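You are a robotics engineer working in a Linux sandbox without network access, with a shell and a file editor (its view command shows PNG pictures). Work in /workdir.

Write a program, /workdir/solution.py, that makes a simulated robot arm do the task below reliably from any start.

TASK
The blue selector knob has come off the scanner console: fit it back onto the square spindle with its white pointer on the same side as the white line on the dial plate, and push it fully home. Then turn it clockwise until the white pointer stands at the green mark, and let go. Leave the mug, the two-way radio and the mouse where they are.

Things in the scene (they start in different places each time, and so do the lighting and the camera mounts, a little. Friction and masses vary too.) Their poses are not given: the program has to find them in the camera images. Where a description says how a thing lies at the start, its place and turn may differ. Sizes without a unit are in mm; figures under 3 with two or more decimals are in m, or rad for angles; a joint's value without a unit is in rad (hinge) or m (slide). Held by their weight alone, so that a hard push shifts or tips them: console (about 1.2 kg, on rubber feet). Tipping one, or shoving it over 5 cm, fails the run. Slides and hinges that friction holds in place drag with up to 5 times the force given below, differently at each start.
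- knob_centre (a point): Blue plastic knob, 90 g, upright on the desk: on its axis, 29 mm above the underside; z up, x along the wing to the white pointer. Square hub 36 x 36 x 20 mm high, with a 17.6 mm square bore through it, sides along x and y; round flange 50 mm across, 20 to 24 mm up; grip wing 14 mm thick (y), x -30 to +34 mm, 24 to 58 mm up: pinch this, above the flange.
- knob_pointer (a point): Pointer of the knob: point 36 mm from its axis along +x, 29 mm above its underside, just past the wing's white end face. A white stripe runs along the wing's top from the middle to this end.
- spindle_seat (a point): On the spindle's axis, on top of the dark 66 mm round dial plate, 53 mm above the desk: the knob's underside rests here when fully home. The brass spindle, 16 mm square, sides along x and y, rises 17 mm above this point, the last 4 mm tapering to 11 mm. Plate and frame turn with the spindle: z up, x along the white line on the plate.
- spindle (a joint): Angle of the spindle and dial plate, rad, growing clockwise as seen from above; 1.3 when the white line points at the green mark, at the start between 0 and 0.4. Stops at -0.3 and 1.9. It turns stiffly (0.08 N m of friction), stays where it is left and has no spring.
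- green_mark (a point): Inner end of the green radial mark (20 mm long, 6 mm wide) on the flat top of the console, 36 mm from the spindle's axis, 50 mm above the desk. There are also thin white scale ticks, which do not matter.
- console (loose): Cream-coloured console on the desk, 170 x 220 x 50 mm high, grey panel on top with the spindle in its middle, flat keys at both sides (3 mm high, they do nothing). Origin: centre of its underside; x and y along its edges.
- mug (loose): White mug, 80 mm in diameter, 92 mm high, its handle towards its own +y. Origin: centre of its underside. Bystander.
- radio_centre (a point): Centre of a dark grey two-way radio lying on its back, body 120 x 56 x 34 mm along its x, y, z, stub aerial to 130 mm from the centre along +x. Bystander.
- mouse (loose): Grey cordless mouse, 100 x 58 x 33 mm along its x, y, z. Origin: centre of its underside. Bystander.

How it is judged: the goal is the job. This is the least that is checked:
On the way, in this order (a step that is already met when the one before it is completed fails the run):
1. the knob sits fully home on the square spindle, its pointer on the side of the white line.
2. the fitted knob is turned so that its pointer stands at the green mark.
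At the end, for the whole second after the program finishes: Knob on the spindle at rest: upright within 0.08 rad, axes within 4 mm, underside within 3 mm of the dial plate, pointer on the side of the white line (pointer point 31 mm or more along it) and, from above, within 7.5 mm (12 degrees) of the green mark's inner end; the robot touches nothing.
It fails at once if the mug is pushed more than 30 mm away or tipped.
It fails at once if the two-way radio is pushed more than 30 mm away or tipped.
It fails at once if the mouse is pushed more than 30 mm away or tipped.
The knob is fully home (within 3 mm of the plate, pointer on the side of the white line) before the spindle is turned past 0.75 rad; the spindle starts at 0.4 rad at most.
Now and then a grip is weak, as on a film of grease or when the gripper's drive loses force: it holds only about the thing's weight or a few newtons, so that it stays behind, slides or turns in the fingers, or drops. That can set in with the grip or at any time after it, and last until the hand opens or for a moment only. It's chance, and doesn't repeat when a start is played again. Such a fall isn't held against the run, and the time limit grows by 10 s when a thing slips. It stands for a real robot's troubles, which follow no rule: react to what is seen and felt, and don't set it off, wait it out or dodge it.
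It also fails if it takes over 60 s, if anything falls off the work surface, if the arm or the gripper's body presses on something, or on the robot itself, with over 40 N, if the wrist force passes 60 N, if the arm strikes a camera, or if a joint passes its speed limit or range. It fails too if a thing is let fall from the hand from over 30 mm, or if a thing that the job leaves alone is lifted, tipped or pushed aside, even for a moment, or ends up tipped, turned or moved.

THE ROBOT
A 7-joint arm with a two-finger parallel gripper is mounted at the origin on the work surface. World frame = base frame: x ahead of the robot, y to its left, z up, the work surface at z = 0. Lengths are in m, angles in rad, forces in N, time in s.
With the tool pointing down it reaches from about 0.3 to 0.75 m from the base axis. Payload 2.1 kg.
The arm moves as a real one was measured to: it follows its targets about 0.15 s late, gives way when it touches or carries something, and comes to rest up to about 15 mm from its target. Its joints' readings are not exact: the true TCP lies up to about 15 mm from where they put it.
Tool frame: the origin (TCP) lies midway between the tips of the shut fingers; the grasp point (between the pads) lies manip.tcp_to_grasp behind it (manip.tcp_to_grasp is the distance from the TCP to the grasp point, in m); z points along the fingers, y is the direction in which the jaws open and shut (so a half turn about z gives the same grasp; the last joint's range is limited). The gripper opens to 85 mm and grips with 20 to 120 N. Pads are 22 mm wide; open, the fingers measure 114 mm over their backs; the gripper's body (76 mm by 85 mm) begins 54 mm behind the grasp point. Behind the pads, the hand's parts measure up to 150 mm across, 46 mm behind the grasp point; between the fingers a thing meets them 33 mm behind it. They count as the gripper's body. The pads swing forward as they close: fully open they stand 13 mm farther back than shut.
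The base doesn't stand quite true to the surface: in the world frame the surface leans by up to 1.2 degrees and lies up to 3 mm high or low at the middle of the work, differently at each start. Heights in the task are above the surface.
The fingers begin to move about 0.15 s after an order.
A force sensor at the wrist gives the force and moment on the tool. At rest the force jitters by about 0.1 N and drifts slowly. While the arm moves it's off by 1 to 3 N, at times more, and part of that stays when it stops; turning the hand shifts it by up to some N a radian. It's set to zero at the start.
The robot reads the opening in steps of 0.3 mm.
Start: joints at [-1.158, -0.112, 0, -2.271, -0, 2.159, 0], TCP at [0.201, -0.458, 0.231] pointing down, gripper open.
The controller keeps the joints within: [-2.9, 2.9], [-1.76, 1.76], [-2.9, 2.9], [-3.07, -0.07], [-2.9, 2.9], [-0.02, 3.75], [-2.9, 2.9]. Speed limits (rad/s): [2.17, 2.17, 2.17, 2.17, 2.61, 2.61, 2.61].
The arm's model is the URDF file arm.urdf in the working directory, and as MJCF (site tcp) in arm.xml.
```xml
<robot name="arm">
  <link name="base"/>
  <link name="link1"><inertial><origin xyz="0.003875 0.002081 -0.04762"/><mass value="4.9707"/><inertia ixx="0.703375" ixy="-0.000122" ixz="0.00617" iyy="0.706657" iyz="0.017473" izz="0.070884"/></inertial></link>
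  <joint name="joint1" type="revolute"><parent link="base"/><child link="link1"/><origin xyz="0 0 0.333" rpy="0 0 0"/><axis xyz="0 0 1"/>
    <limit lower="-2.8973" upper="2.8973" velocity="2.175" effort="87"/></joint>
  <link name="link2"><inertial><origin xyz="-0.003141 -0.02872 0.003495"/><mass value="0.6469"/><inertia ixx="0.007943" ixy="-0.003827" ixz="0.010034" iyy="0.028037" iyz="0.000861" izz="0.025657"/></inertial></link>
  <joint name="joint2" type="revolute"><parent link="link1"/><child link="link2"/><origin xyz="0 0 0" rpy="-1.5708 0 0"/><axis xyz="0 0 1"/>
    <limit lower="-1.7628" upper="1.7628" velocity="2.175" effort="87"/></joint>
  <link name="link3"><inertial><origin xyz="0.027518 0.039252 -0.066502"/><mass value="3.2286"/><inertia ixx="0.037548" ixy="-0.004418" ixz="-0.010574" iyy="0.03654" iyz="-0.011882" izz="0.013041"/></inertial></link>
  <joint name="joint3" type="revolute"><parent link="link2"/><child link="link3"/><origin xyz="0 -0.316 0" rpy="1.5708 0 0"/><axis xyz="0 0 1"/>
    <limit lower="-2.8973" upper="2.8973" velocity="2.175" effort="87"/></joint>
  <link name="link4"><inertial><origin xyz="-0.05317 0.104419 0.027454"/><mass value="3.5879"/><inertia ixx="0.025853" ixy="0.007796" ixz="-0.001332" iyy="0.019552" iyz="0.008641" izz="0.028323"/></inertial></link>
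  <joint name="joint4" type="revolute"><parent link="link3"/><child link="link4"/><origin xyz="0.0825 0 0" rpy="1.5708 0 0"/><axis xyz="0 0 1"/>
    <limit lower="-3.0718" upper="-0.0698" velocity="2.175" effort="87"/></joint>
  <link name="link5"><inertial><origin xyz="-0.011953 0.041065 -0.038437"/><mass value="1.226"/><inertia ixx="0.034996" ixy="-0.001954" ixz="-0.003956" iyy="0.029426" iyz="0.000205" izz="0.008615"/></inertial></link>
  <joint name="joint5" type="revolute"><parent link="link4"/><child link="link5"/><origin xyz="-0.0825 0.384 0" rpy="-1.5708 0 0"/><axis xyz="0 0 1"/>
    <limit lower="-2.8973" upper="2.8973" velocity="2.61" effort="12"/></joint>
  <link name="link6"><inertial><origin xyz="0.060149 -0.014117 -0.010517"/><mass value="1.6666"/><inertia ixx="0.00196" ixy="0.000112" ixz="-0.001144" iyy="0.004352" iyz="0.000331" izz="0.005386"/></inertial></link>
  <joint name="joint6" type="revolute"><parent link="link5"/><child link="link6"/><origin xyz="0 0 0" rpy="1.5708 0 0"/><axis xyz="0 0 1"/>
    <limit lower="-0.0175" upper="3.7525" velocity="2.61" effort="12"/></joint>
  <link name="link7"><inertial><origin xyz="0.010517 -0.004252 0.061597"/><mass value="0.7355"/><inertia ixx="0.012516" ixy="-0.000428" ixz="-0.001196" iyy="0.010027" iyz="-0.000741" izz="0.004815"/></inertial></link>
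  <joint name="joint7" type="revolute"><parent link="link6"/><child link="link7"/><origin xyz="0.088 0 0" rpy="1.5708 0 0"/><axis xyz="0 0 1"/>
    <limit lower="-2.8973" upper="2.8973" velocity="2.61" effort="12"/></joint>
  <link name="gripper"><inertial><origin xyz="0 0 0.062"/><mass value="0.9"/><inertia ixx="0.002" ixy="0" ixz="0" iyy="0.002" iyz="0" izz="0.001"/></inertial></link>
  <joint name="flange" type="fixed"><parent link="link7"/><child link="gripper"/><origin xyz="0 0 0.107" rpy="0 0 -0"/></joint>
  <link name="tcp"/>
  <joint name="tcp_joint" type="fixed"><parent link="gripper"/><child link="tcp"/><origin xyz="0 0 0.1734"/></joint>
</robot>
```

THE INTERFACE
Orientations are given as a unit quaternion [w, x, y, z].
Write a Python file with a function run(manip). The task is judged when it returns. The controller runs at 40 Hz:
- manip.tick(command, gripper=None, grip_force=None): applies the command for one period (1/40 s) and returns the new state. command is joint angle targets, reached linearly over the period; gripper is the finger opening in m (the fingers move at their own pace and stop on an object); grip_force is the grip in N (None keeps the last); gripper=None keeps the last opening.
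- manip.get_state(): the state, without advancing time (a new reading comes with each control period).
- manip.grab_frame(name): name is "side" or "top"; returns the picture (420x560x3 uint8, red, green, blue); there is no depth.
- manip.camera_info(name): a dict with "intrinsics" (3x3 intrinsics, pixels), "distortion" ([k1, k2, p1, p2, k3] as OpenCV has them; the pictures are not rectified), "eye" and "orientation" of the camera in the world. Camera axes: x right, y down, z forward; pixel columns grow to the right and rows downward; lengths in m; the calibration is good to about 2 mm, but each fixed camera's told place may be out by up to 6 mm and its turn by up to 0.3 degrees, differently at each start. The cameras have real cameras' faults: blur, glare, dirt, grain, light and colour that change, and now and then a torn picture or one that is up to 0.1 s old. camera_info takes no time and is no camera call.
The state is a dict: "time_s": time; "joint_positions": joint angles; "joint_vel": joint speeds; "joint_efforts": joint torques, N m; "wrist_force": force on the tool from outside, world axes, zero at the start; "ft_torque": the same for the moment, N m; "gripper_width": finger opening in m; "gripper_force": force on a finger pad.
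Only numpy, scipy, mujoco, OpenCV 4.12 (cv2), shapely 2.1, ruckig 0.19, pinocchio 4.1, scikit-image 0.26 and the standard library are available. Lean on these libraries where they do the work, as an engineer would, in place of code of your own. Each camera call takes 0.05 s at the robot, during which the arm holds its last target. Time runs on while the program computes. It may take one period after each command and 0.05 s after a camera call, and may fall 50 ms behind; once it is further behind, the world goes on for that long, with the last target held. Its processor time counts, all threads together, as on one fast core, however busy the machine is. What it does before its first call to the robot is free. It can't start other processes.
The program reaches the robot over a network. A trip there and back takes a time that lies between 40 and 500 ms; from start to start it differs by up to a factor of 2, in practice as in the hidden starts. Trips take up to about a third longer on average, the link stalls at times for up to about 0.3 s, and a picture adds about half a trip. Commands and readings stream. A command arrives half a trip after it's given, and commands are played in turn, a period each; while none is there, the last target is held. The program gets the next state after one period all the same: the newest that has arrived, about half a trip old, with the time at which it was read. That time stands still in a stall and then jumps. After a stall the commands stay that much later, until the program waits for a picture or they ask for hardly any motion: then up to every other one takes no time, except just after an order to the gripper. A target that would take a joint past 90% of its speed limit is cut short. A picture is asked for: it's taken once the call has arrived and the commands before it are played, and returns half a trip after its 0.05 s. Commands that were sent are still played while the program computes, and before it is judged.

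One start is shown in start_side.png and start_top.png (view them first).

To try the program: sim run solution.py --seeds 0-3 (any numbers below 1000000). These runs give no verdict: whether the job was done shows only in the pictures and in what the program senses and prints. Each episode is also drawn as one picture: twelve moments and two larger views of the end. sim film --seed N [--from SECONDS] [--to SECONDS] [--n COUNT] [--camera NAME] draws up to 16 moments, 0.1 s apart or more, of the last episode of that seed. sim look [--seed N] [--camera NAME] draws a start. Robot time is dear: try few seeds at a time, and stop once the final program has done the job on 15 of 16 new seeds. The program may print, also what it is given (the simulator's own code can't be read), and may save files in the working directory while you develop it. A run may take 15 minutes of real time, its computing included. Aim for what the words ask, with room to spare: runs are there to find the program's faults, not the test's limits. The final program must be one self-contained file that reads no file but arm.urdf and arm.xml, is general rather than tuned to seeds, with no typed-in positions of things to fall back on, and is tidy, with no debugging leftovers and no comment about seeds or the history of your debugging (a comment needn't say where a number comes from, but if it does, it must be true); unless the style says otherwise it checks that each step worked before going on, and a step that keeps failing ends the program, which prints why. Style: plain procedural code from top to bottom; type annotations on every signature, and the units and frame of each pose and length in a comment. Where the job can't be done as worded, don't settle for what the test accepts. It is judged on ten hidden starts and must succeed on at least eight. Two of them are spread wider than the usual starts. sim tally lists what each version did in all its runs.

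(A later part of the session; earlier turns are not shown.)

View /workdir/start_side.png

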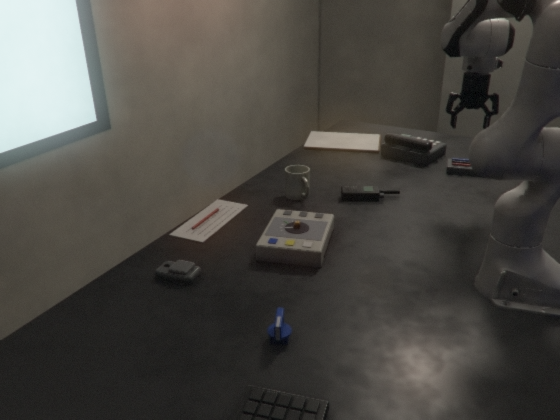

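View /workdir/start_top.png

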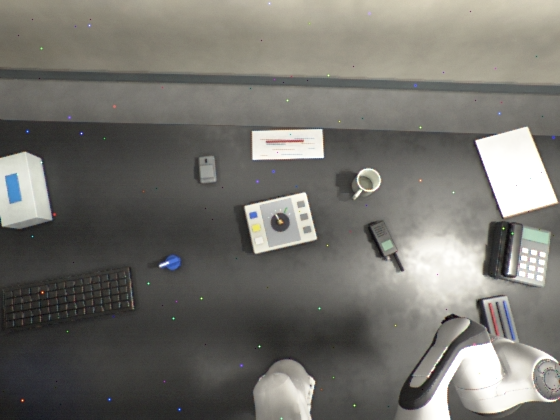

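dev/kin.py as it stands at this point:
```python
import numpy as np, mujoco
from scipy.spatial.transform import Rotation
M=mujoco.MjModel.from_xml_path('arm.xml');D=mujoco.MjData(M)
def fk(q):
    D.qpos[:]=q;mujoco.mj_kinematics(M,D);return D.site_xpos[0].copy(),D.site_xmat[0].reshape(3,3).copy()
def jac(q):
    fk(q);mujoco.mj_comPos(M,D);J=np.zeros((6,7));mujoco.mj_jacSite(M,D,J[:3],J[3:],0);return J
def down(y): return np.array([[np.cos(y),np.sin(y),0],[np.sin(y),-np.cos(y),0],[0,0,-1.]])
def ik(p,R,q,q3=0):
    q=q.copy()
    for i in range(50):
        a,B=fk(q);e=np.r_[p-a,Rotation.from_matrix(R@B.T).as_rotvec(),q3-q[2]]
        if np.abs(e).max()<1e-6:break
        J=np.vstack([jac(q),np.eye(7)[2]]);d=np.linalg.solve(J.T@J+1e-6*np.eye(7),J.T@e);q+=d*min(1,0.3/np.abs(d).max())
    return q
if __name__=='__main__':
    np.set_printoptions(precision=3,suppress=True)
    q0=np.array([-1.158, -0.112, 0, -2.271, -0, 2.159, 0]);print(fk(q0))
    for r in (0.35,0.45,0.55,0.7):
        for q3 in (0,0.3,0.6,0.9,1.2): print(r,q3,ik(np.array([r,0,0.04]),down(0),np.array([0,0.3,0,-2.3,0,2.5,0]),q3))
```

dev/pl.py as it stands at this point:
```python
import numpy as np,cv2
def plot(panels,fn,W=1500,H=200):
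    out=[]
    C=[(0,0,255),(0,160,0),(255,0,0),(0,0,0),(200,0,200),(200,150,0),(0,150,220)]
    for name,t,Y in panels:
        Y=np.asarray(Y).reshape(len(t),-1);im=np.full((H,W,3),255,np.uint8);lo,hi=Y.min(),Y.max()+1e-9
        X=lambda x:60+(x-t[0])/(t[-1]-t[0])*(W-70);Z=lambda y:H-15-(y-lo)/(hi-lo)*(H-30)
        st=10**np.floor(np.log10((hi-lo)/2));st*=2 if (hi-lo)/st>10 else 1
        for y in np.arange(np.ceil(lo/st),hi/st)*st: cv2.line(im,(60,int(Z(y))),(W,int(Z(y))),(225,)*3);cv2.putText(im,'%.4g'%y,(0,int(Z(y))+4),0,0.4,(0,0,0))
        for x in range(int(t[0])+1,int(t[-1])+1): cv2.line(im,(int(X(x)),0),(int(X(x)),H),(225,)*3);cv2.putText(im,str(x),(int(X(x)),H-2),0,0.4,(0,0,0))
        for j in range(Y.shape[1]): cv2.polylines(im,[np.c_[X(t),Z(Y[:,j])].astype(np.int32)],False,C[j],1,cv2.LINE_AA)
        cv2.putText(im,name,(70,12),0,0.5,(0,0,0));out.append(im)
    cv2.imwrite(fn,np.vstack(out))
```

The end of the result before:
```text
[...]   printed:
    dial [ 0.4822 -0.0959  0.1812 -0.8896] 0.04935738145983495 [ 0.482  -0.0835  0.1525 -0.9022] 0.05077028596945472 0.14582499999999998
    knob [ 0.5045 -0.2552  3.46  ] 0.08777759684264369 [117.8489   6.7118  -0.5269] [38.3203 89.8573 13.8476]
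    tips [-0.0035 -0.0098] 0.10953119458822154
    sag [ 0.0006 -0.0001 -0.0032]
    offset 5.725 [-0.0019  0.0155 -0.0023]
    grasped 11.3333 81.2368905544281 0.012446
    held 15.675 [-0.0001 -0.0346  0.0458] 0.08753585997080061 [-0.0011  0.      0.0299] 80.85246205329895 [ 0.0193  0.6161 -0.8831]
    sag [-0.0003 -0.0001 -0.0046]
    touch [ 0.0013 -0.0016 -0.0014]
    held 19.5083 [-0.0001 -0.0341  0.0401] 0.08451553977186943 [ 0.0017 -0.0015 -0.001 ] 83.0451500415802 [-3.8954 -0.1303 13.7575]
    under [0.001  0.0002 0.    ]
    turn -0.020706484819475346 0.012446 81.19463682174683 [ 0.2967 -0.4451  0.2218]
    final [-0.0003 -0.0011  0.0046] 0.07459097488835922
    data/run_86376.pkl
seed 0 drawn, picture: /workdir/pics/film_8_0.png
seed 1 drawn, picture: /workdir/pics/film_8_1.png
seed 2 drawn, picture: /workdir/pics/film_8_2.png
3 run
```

```bash
cd /workdir; cat > dev/sv.py <<'E'
import sys,pickle,numpy as np,cv2
rows=[]
for f in sys.argv[1:]:
    d=pickle.load(open('data/run_%s.pkl'%f,'rb'));o=[]
    for mask,c,e in d['V'][:9]:
        col=[]
        lw=1 if c[:,0].mean()>0 else 1
        for v in(c,c-e,e*3):
            im=np.zeros(mask.shape+(3,));x=v*[1/max(c[:,0].max(),1e-3)*220,1.5,1.5]
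            im[mask]=x@np.linalg.inv(np.array([[1/3]*3,[-0.5,-0.5,1.0],[-0.7,0.7,0.0]]).T)+(128 if v is not c and len(col)==2 else 0)
            col.append(cv2.resize(np.clip(im,0,255).astype(np.uint8),(170,170),interpolation=cv2.INTER_NEAREST))
        o.append(np.vstack(col))
    o+=[o[0]*0]*(9-len(o));rows.append(np.hstack(o))
cv2.imwrite('data/p.png',np.vstack(rows)[:,:,::-1])
E
python3 dev/sv.py 94093 16018 86376
```

View /workdir/data/p.png

View /workdir/pics/film_8_0.png

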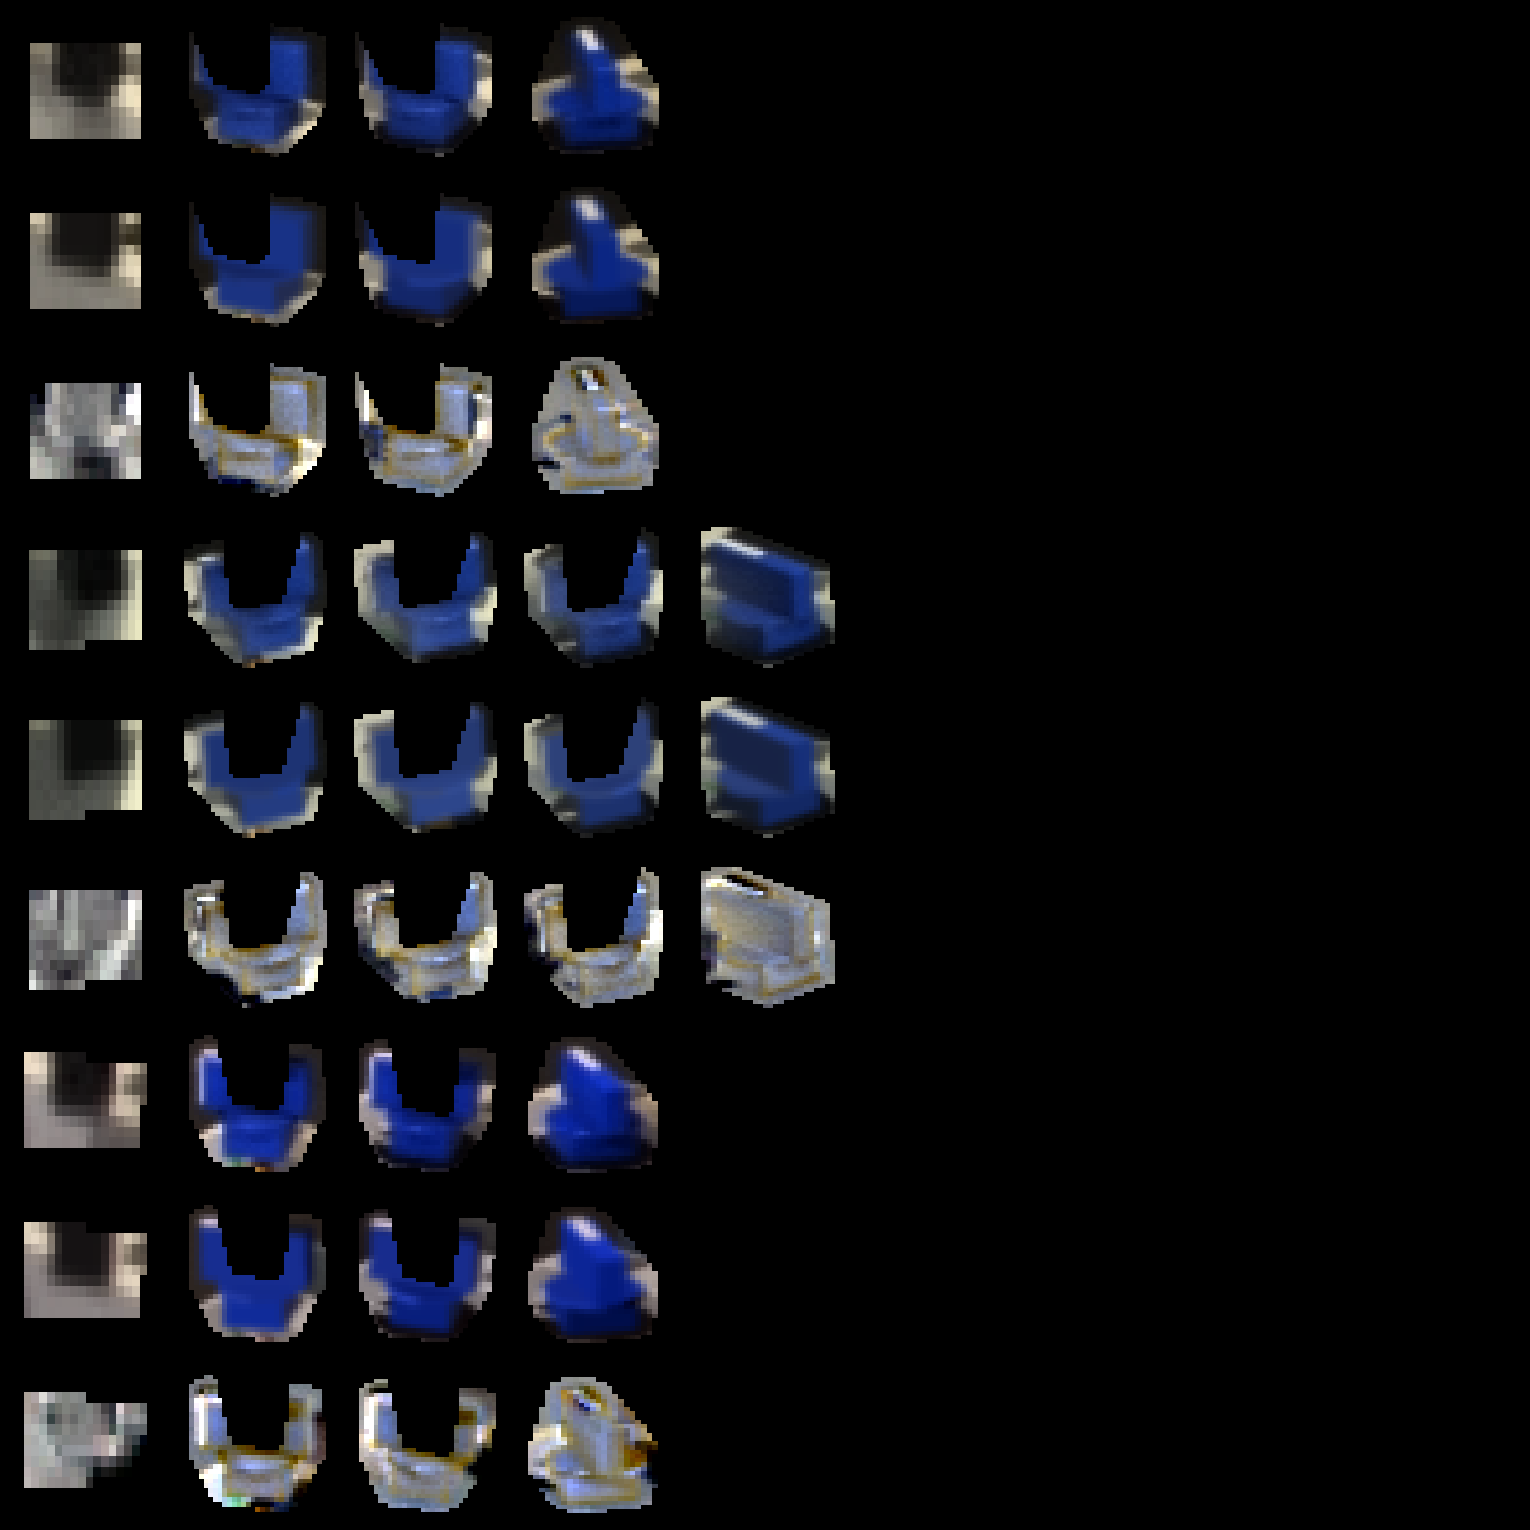

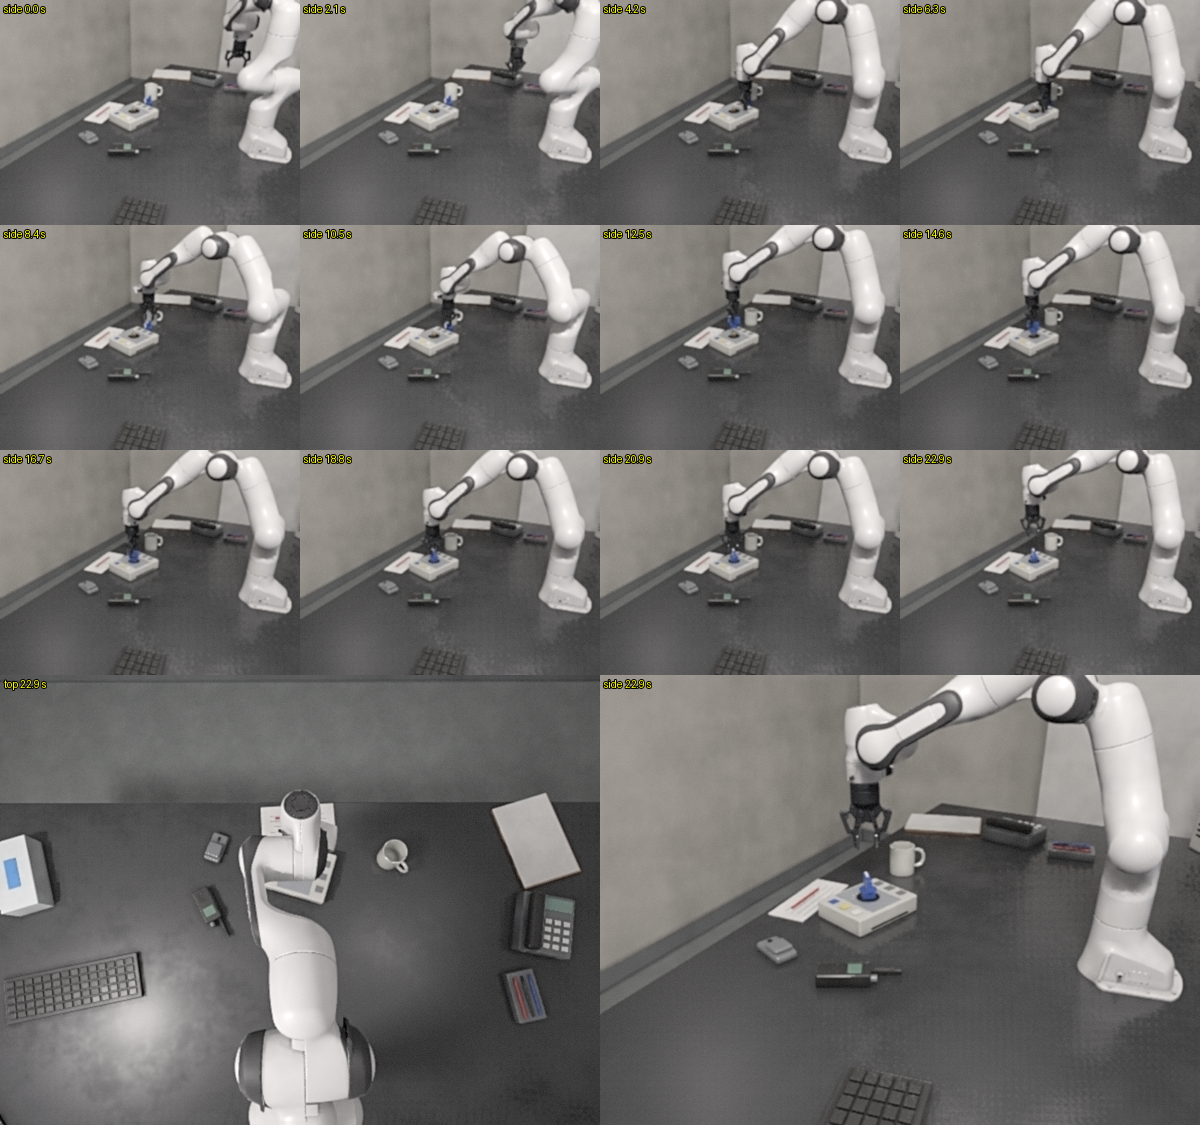

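```bash
cd /workdir; cat > dev/lg.py <<'E'
import pickle,sys;sys.path.insert(0,'dev')
from kin import *;from pl import *
np.set_printoptions(precision=4,suppress=True,linewidth=150)
for f in sys.argv[1:]:
    d=pickle.load(open('data/run_%s.pkl'%f,'rb'));L=d['L']
    g=lambda k:np.array([l[2][k] for l in L]);t=g('time_s');q=g('joint_positions');P=[fk(x) for x in q];p=np.array([x[0] for x in P])
    op=np.array([l[0] for l in L]);i=np.where((op[1:]==0)&(op[:-1]>0.03)&(op[:-1]<0.05))[0]
    for k in i: print(f,t[k],p[k],p[min(k+25,len(p)-1)],P[k][1][:,2],np.arctan2(P[k][1][1,0],P[k][1][0,0]),q[k])
plot([('xy',t,p[:,:2]*1e3),('z',t,np.clip(p[:,2]*1e3,0,160)),('tilt',t,np.array([x[1][:2,2] for x in P])),('F',t,g('wrist_force')),('T',t,g('ft_torque')),('w',t,np.c_[g('gripper_width')*1e3,g('gripper_force')])],'data/p.png',H=250)
E
python3 dev/lg.py 94093 86376 16018
```

View /workdir/data/p.png

```text
94093 9.5417 [ 0.6553 -0.1901  0.0397] [ 0.6579 -0.1905  0.0403] [-0.0066  0.0049 -1.    ] 1.4511254471137367 [-0.283   0.6778 -0.0003 -1.6585  0.0042  2.3286 -1.7372]
86376 10.5583 [ 0.5035 -0.2704  0.0346] [ 0.5045 -0.271   0.0336] [-0.007   0.0002 -1.    ] -2.8205827763660984 [-0.4892  0.4157 -0.0029 -2.1359 -0.0035  2.5453  2.3317]
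16018 10.9667 [0.5014 0.2845 0.036 ] [0.5037 0.286  0.0366] [-0.0096 -0.0064 -0.9999] -2.1021395231567883 [ 0.5128  0.4264  0.0035 -2.1112 -0.004   2.5261  2.6215]
```

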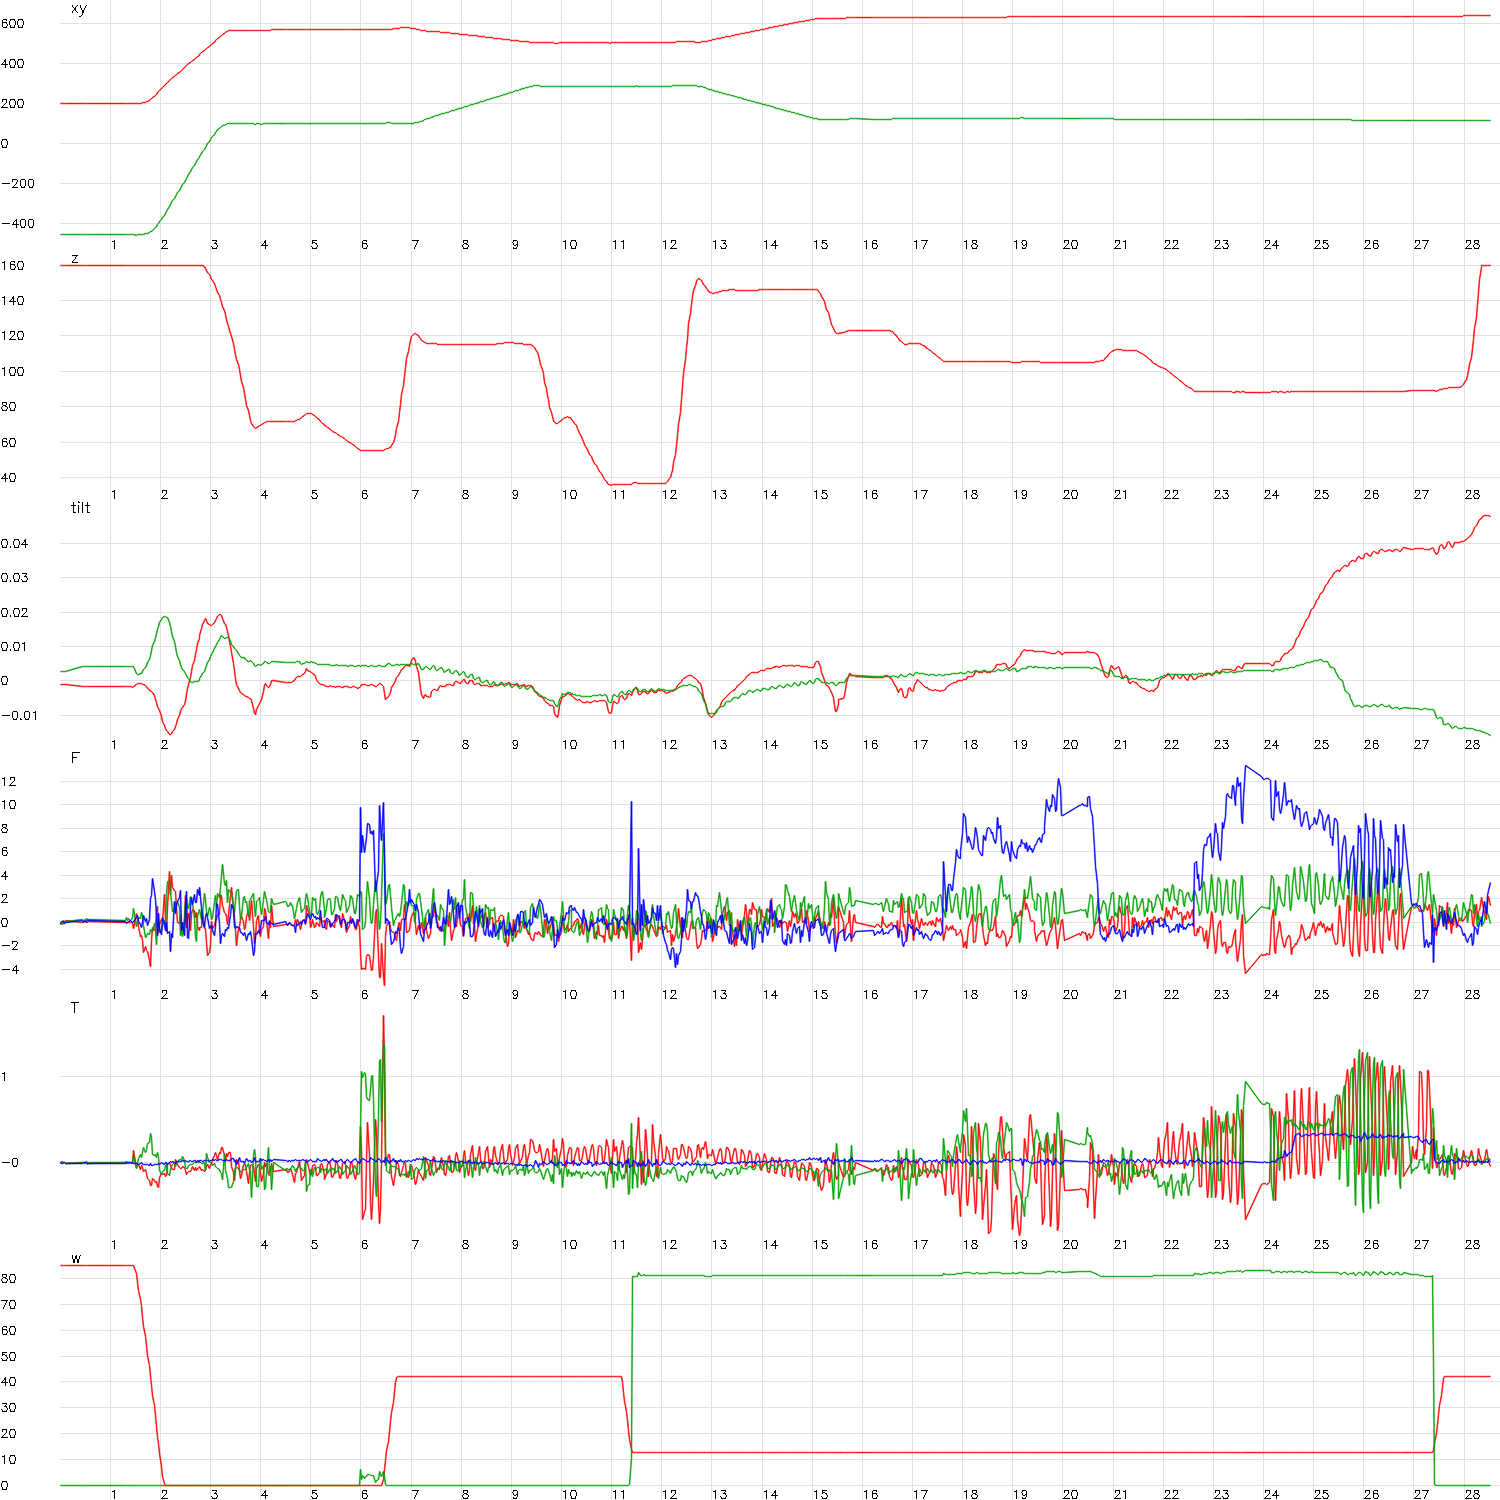

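```bash
cd /workdir; cat > dev/t3.py <<'E'
import sys,pickle,glob;sys.path.insert(0,'dev')
from dbg import *
np.set_printoptions(precision=4,suppress=True,linewidth=150)
class Mn:
    def __init__(s,i,fr):s.i=i;s.fr=fr;s.st=dict(time_s=0,joint_positions=np.array([-1.158,-0.112,0,-2.271,0,2.159,0]),gripper_width=.085,wrist_force=np.zeros(3),gripper_force=0)
    def camera_info(s,n):return s.i[n]
    def grab_frame(s,n):return s.fr[n].pop(0)
    def get_state(s):return s.st
    def tick(s,*a):return s.st
if __name__=='__main__':
  for f in sorted(glob.glob('data/cap*'))[1::2]:
    d=pickle.load(open(f,'rb'));m=Mn(d['info'],d);arm=connect(m);sc=survey_console(arm);k=find_knob(sc,sc.top_image)
    dr=partial(draw_standing_knob,0.);v=np.r_[k[:2,3],yaw_of(k)]
    for i in range(3): r=fit_shape(make_view(sc.side,sc.side_image,corners_of(dr(v,sc.side.eye)),3,luma_weight=.3),dr,v,[.001,.002,.04]);v=r.values
    print('  side-top',v-np.r_[k[:2,3],yaw_of(k)],r.unexplained)
  e=pickle.load(open(glob.glob('data/exp*')[0],'rb'))
  for tag,n,im,s in e['F'][6:]:
    if n=='side' and tag in('close','lift','carry','yaw'):
        m.st=s;m.fr['side']=[im];arm.offset=np.array([-0.0107,0.0052,-0.0055]);arm.state=s;h=hand_pose(arm);I=255*(im.astype(np.float32)/255)**GAMMA
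        ac=np.cross((h[:3,3]-sc.side.eye)*[1,1,0],UP);ac/=np.linalg.norm(ac)
        dr=partial(draw_seated_knob,h[:3,3]-0.026*UP,ac);v=np.array([0,0,yaw_of(h)+np.pi])
        for i in range(3): r=fit_shape(make_view(sc.side,I,corners_of(dr(v,sc.side.eye)),3,sc.side_image,h[:3,3]+np.r_[circle(.02,0.004),circle(.025,.05)],luma_weight=.2),dr,v,[.001,.001,.04]);v=r.values
        print(tag,yaw_of(h),h[:3,3],v[:2],wrap(v[2]-yaw_of(h)-np.pi),r.unexplained)
E
python3 dev/t3.py
```

```text
dial [ 0.4586  0.003   0.6721 -0.6061] 0.0390273659243715 [ 0.4586  0.0041  0.5559 -0.6325] 0.04037201252792998 -0.075
knob [0.3763 0.3604 6.1642] 0.07146559583259231 [137.1594 -10.8678  -4.7017] [ 50.0572 106.6307  16.9818]
  side-top [-0.0028  0.0047 -0.0655] 0.053295706341310235
dial [ 0.6171  0.1291  0.8138 -0.3842] 0.03452953936562009 [ 0.6161  0.1262  0.8104 -0.3713] 0.05362341363760989 -0.075
knob [0.4946 0.2928 4.1746] 0.12053935882818517 [140.2076 -30.6044  -8.431 ] [ 86.9932 134.9702  42.4772]
  side-top [ 0.0026 -0.0034  0.0445] 0.06912620394127429
close 1.2050555620004704 [0.4808 0.3048 0.0266] [0.0064 0.0045] 0.013123666636220666 0.10067717088038557
lift 1.2058888478428882 [0.4851 0.3071 0.1188] [0.0053 0.0028] 0.010312006951439301 0.09003413926293467
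carry 0.5220296493118048 [0.6066 0.1327 0.121 ] [ 0.0066 -0.0005] -0.06535330893477731 0.06615500670269102
yaw -0.4780896770919049 [0.6066 0.1329 0.1211] [ 0.003  -0.0028] 0.0378743027073325 0.07441325843402062
```

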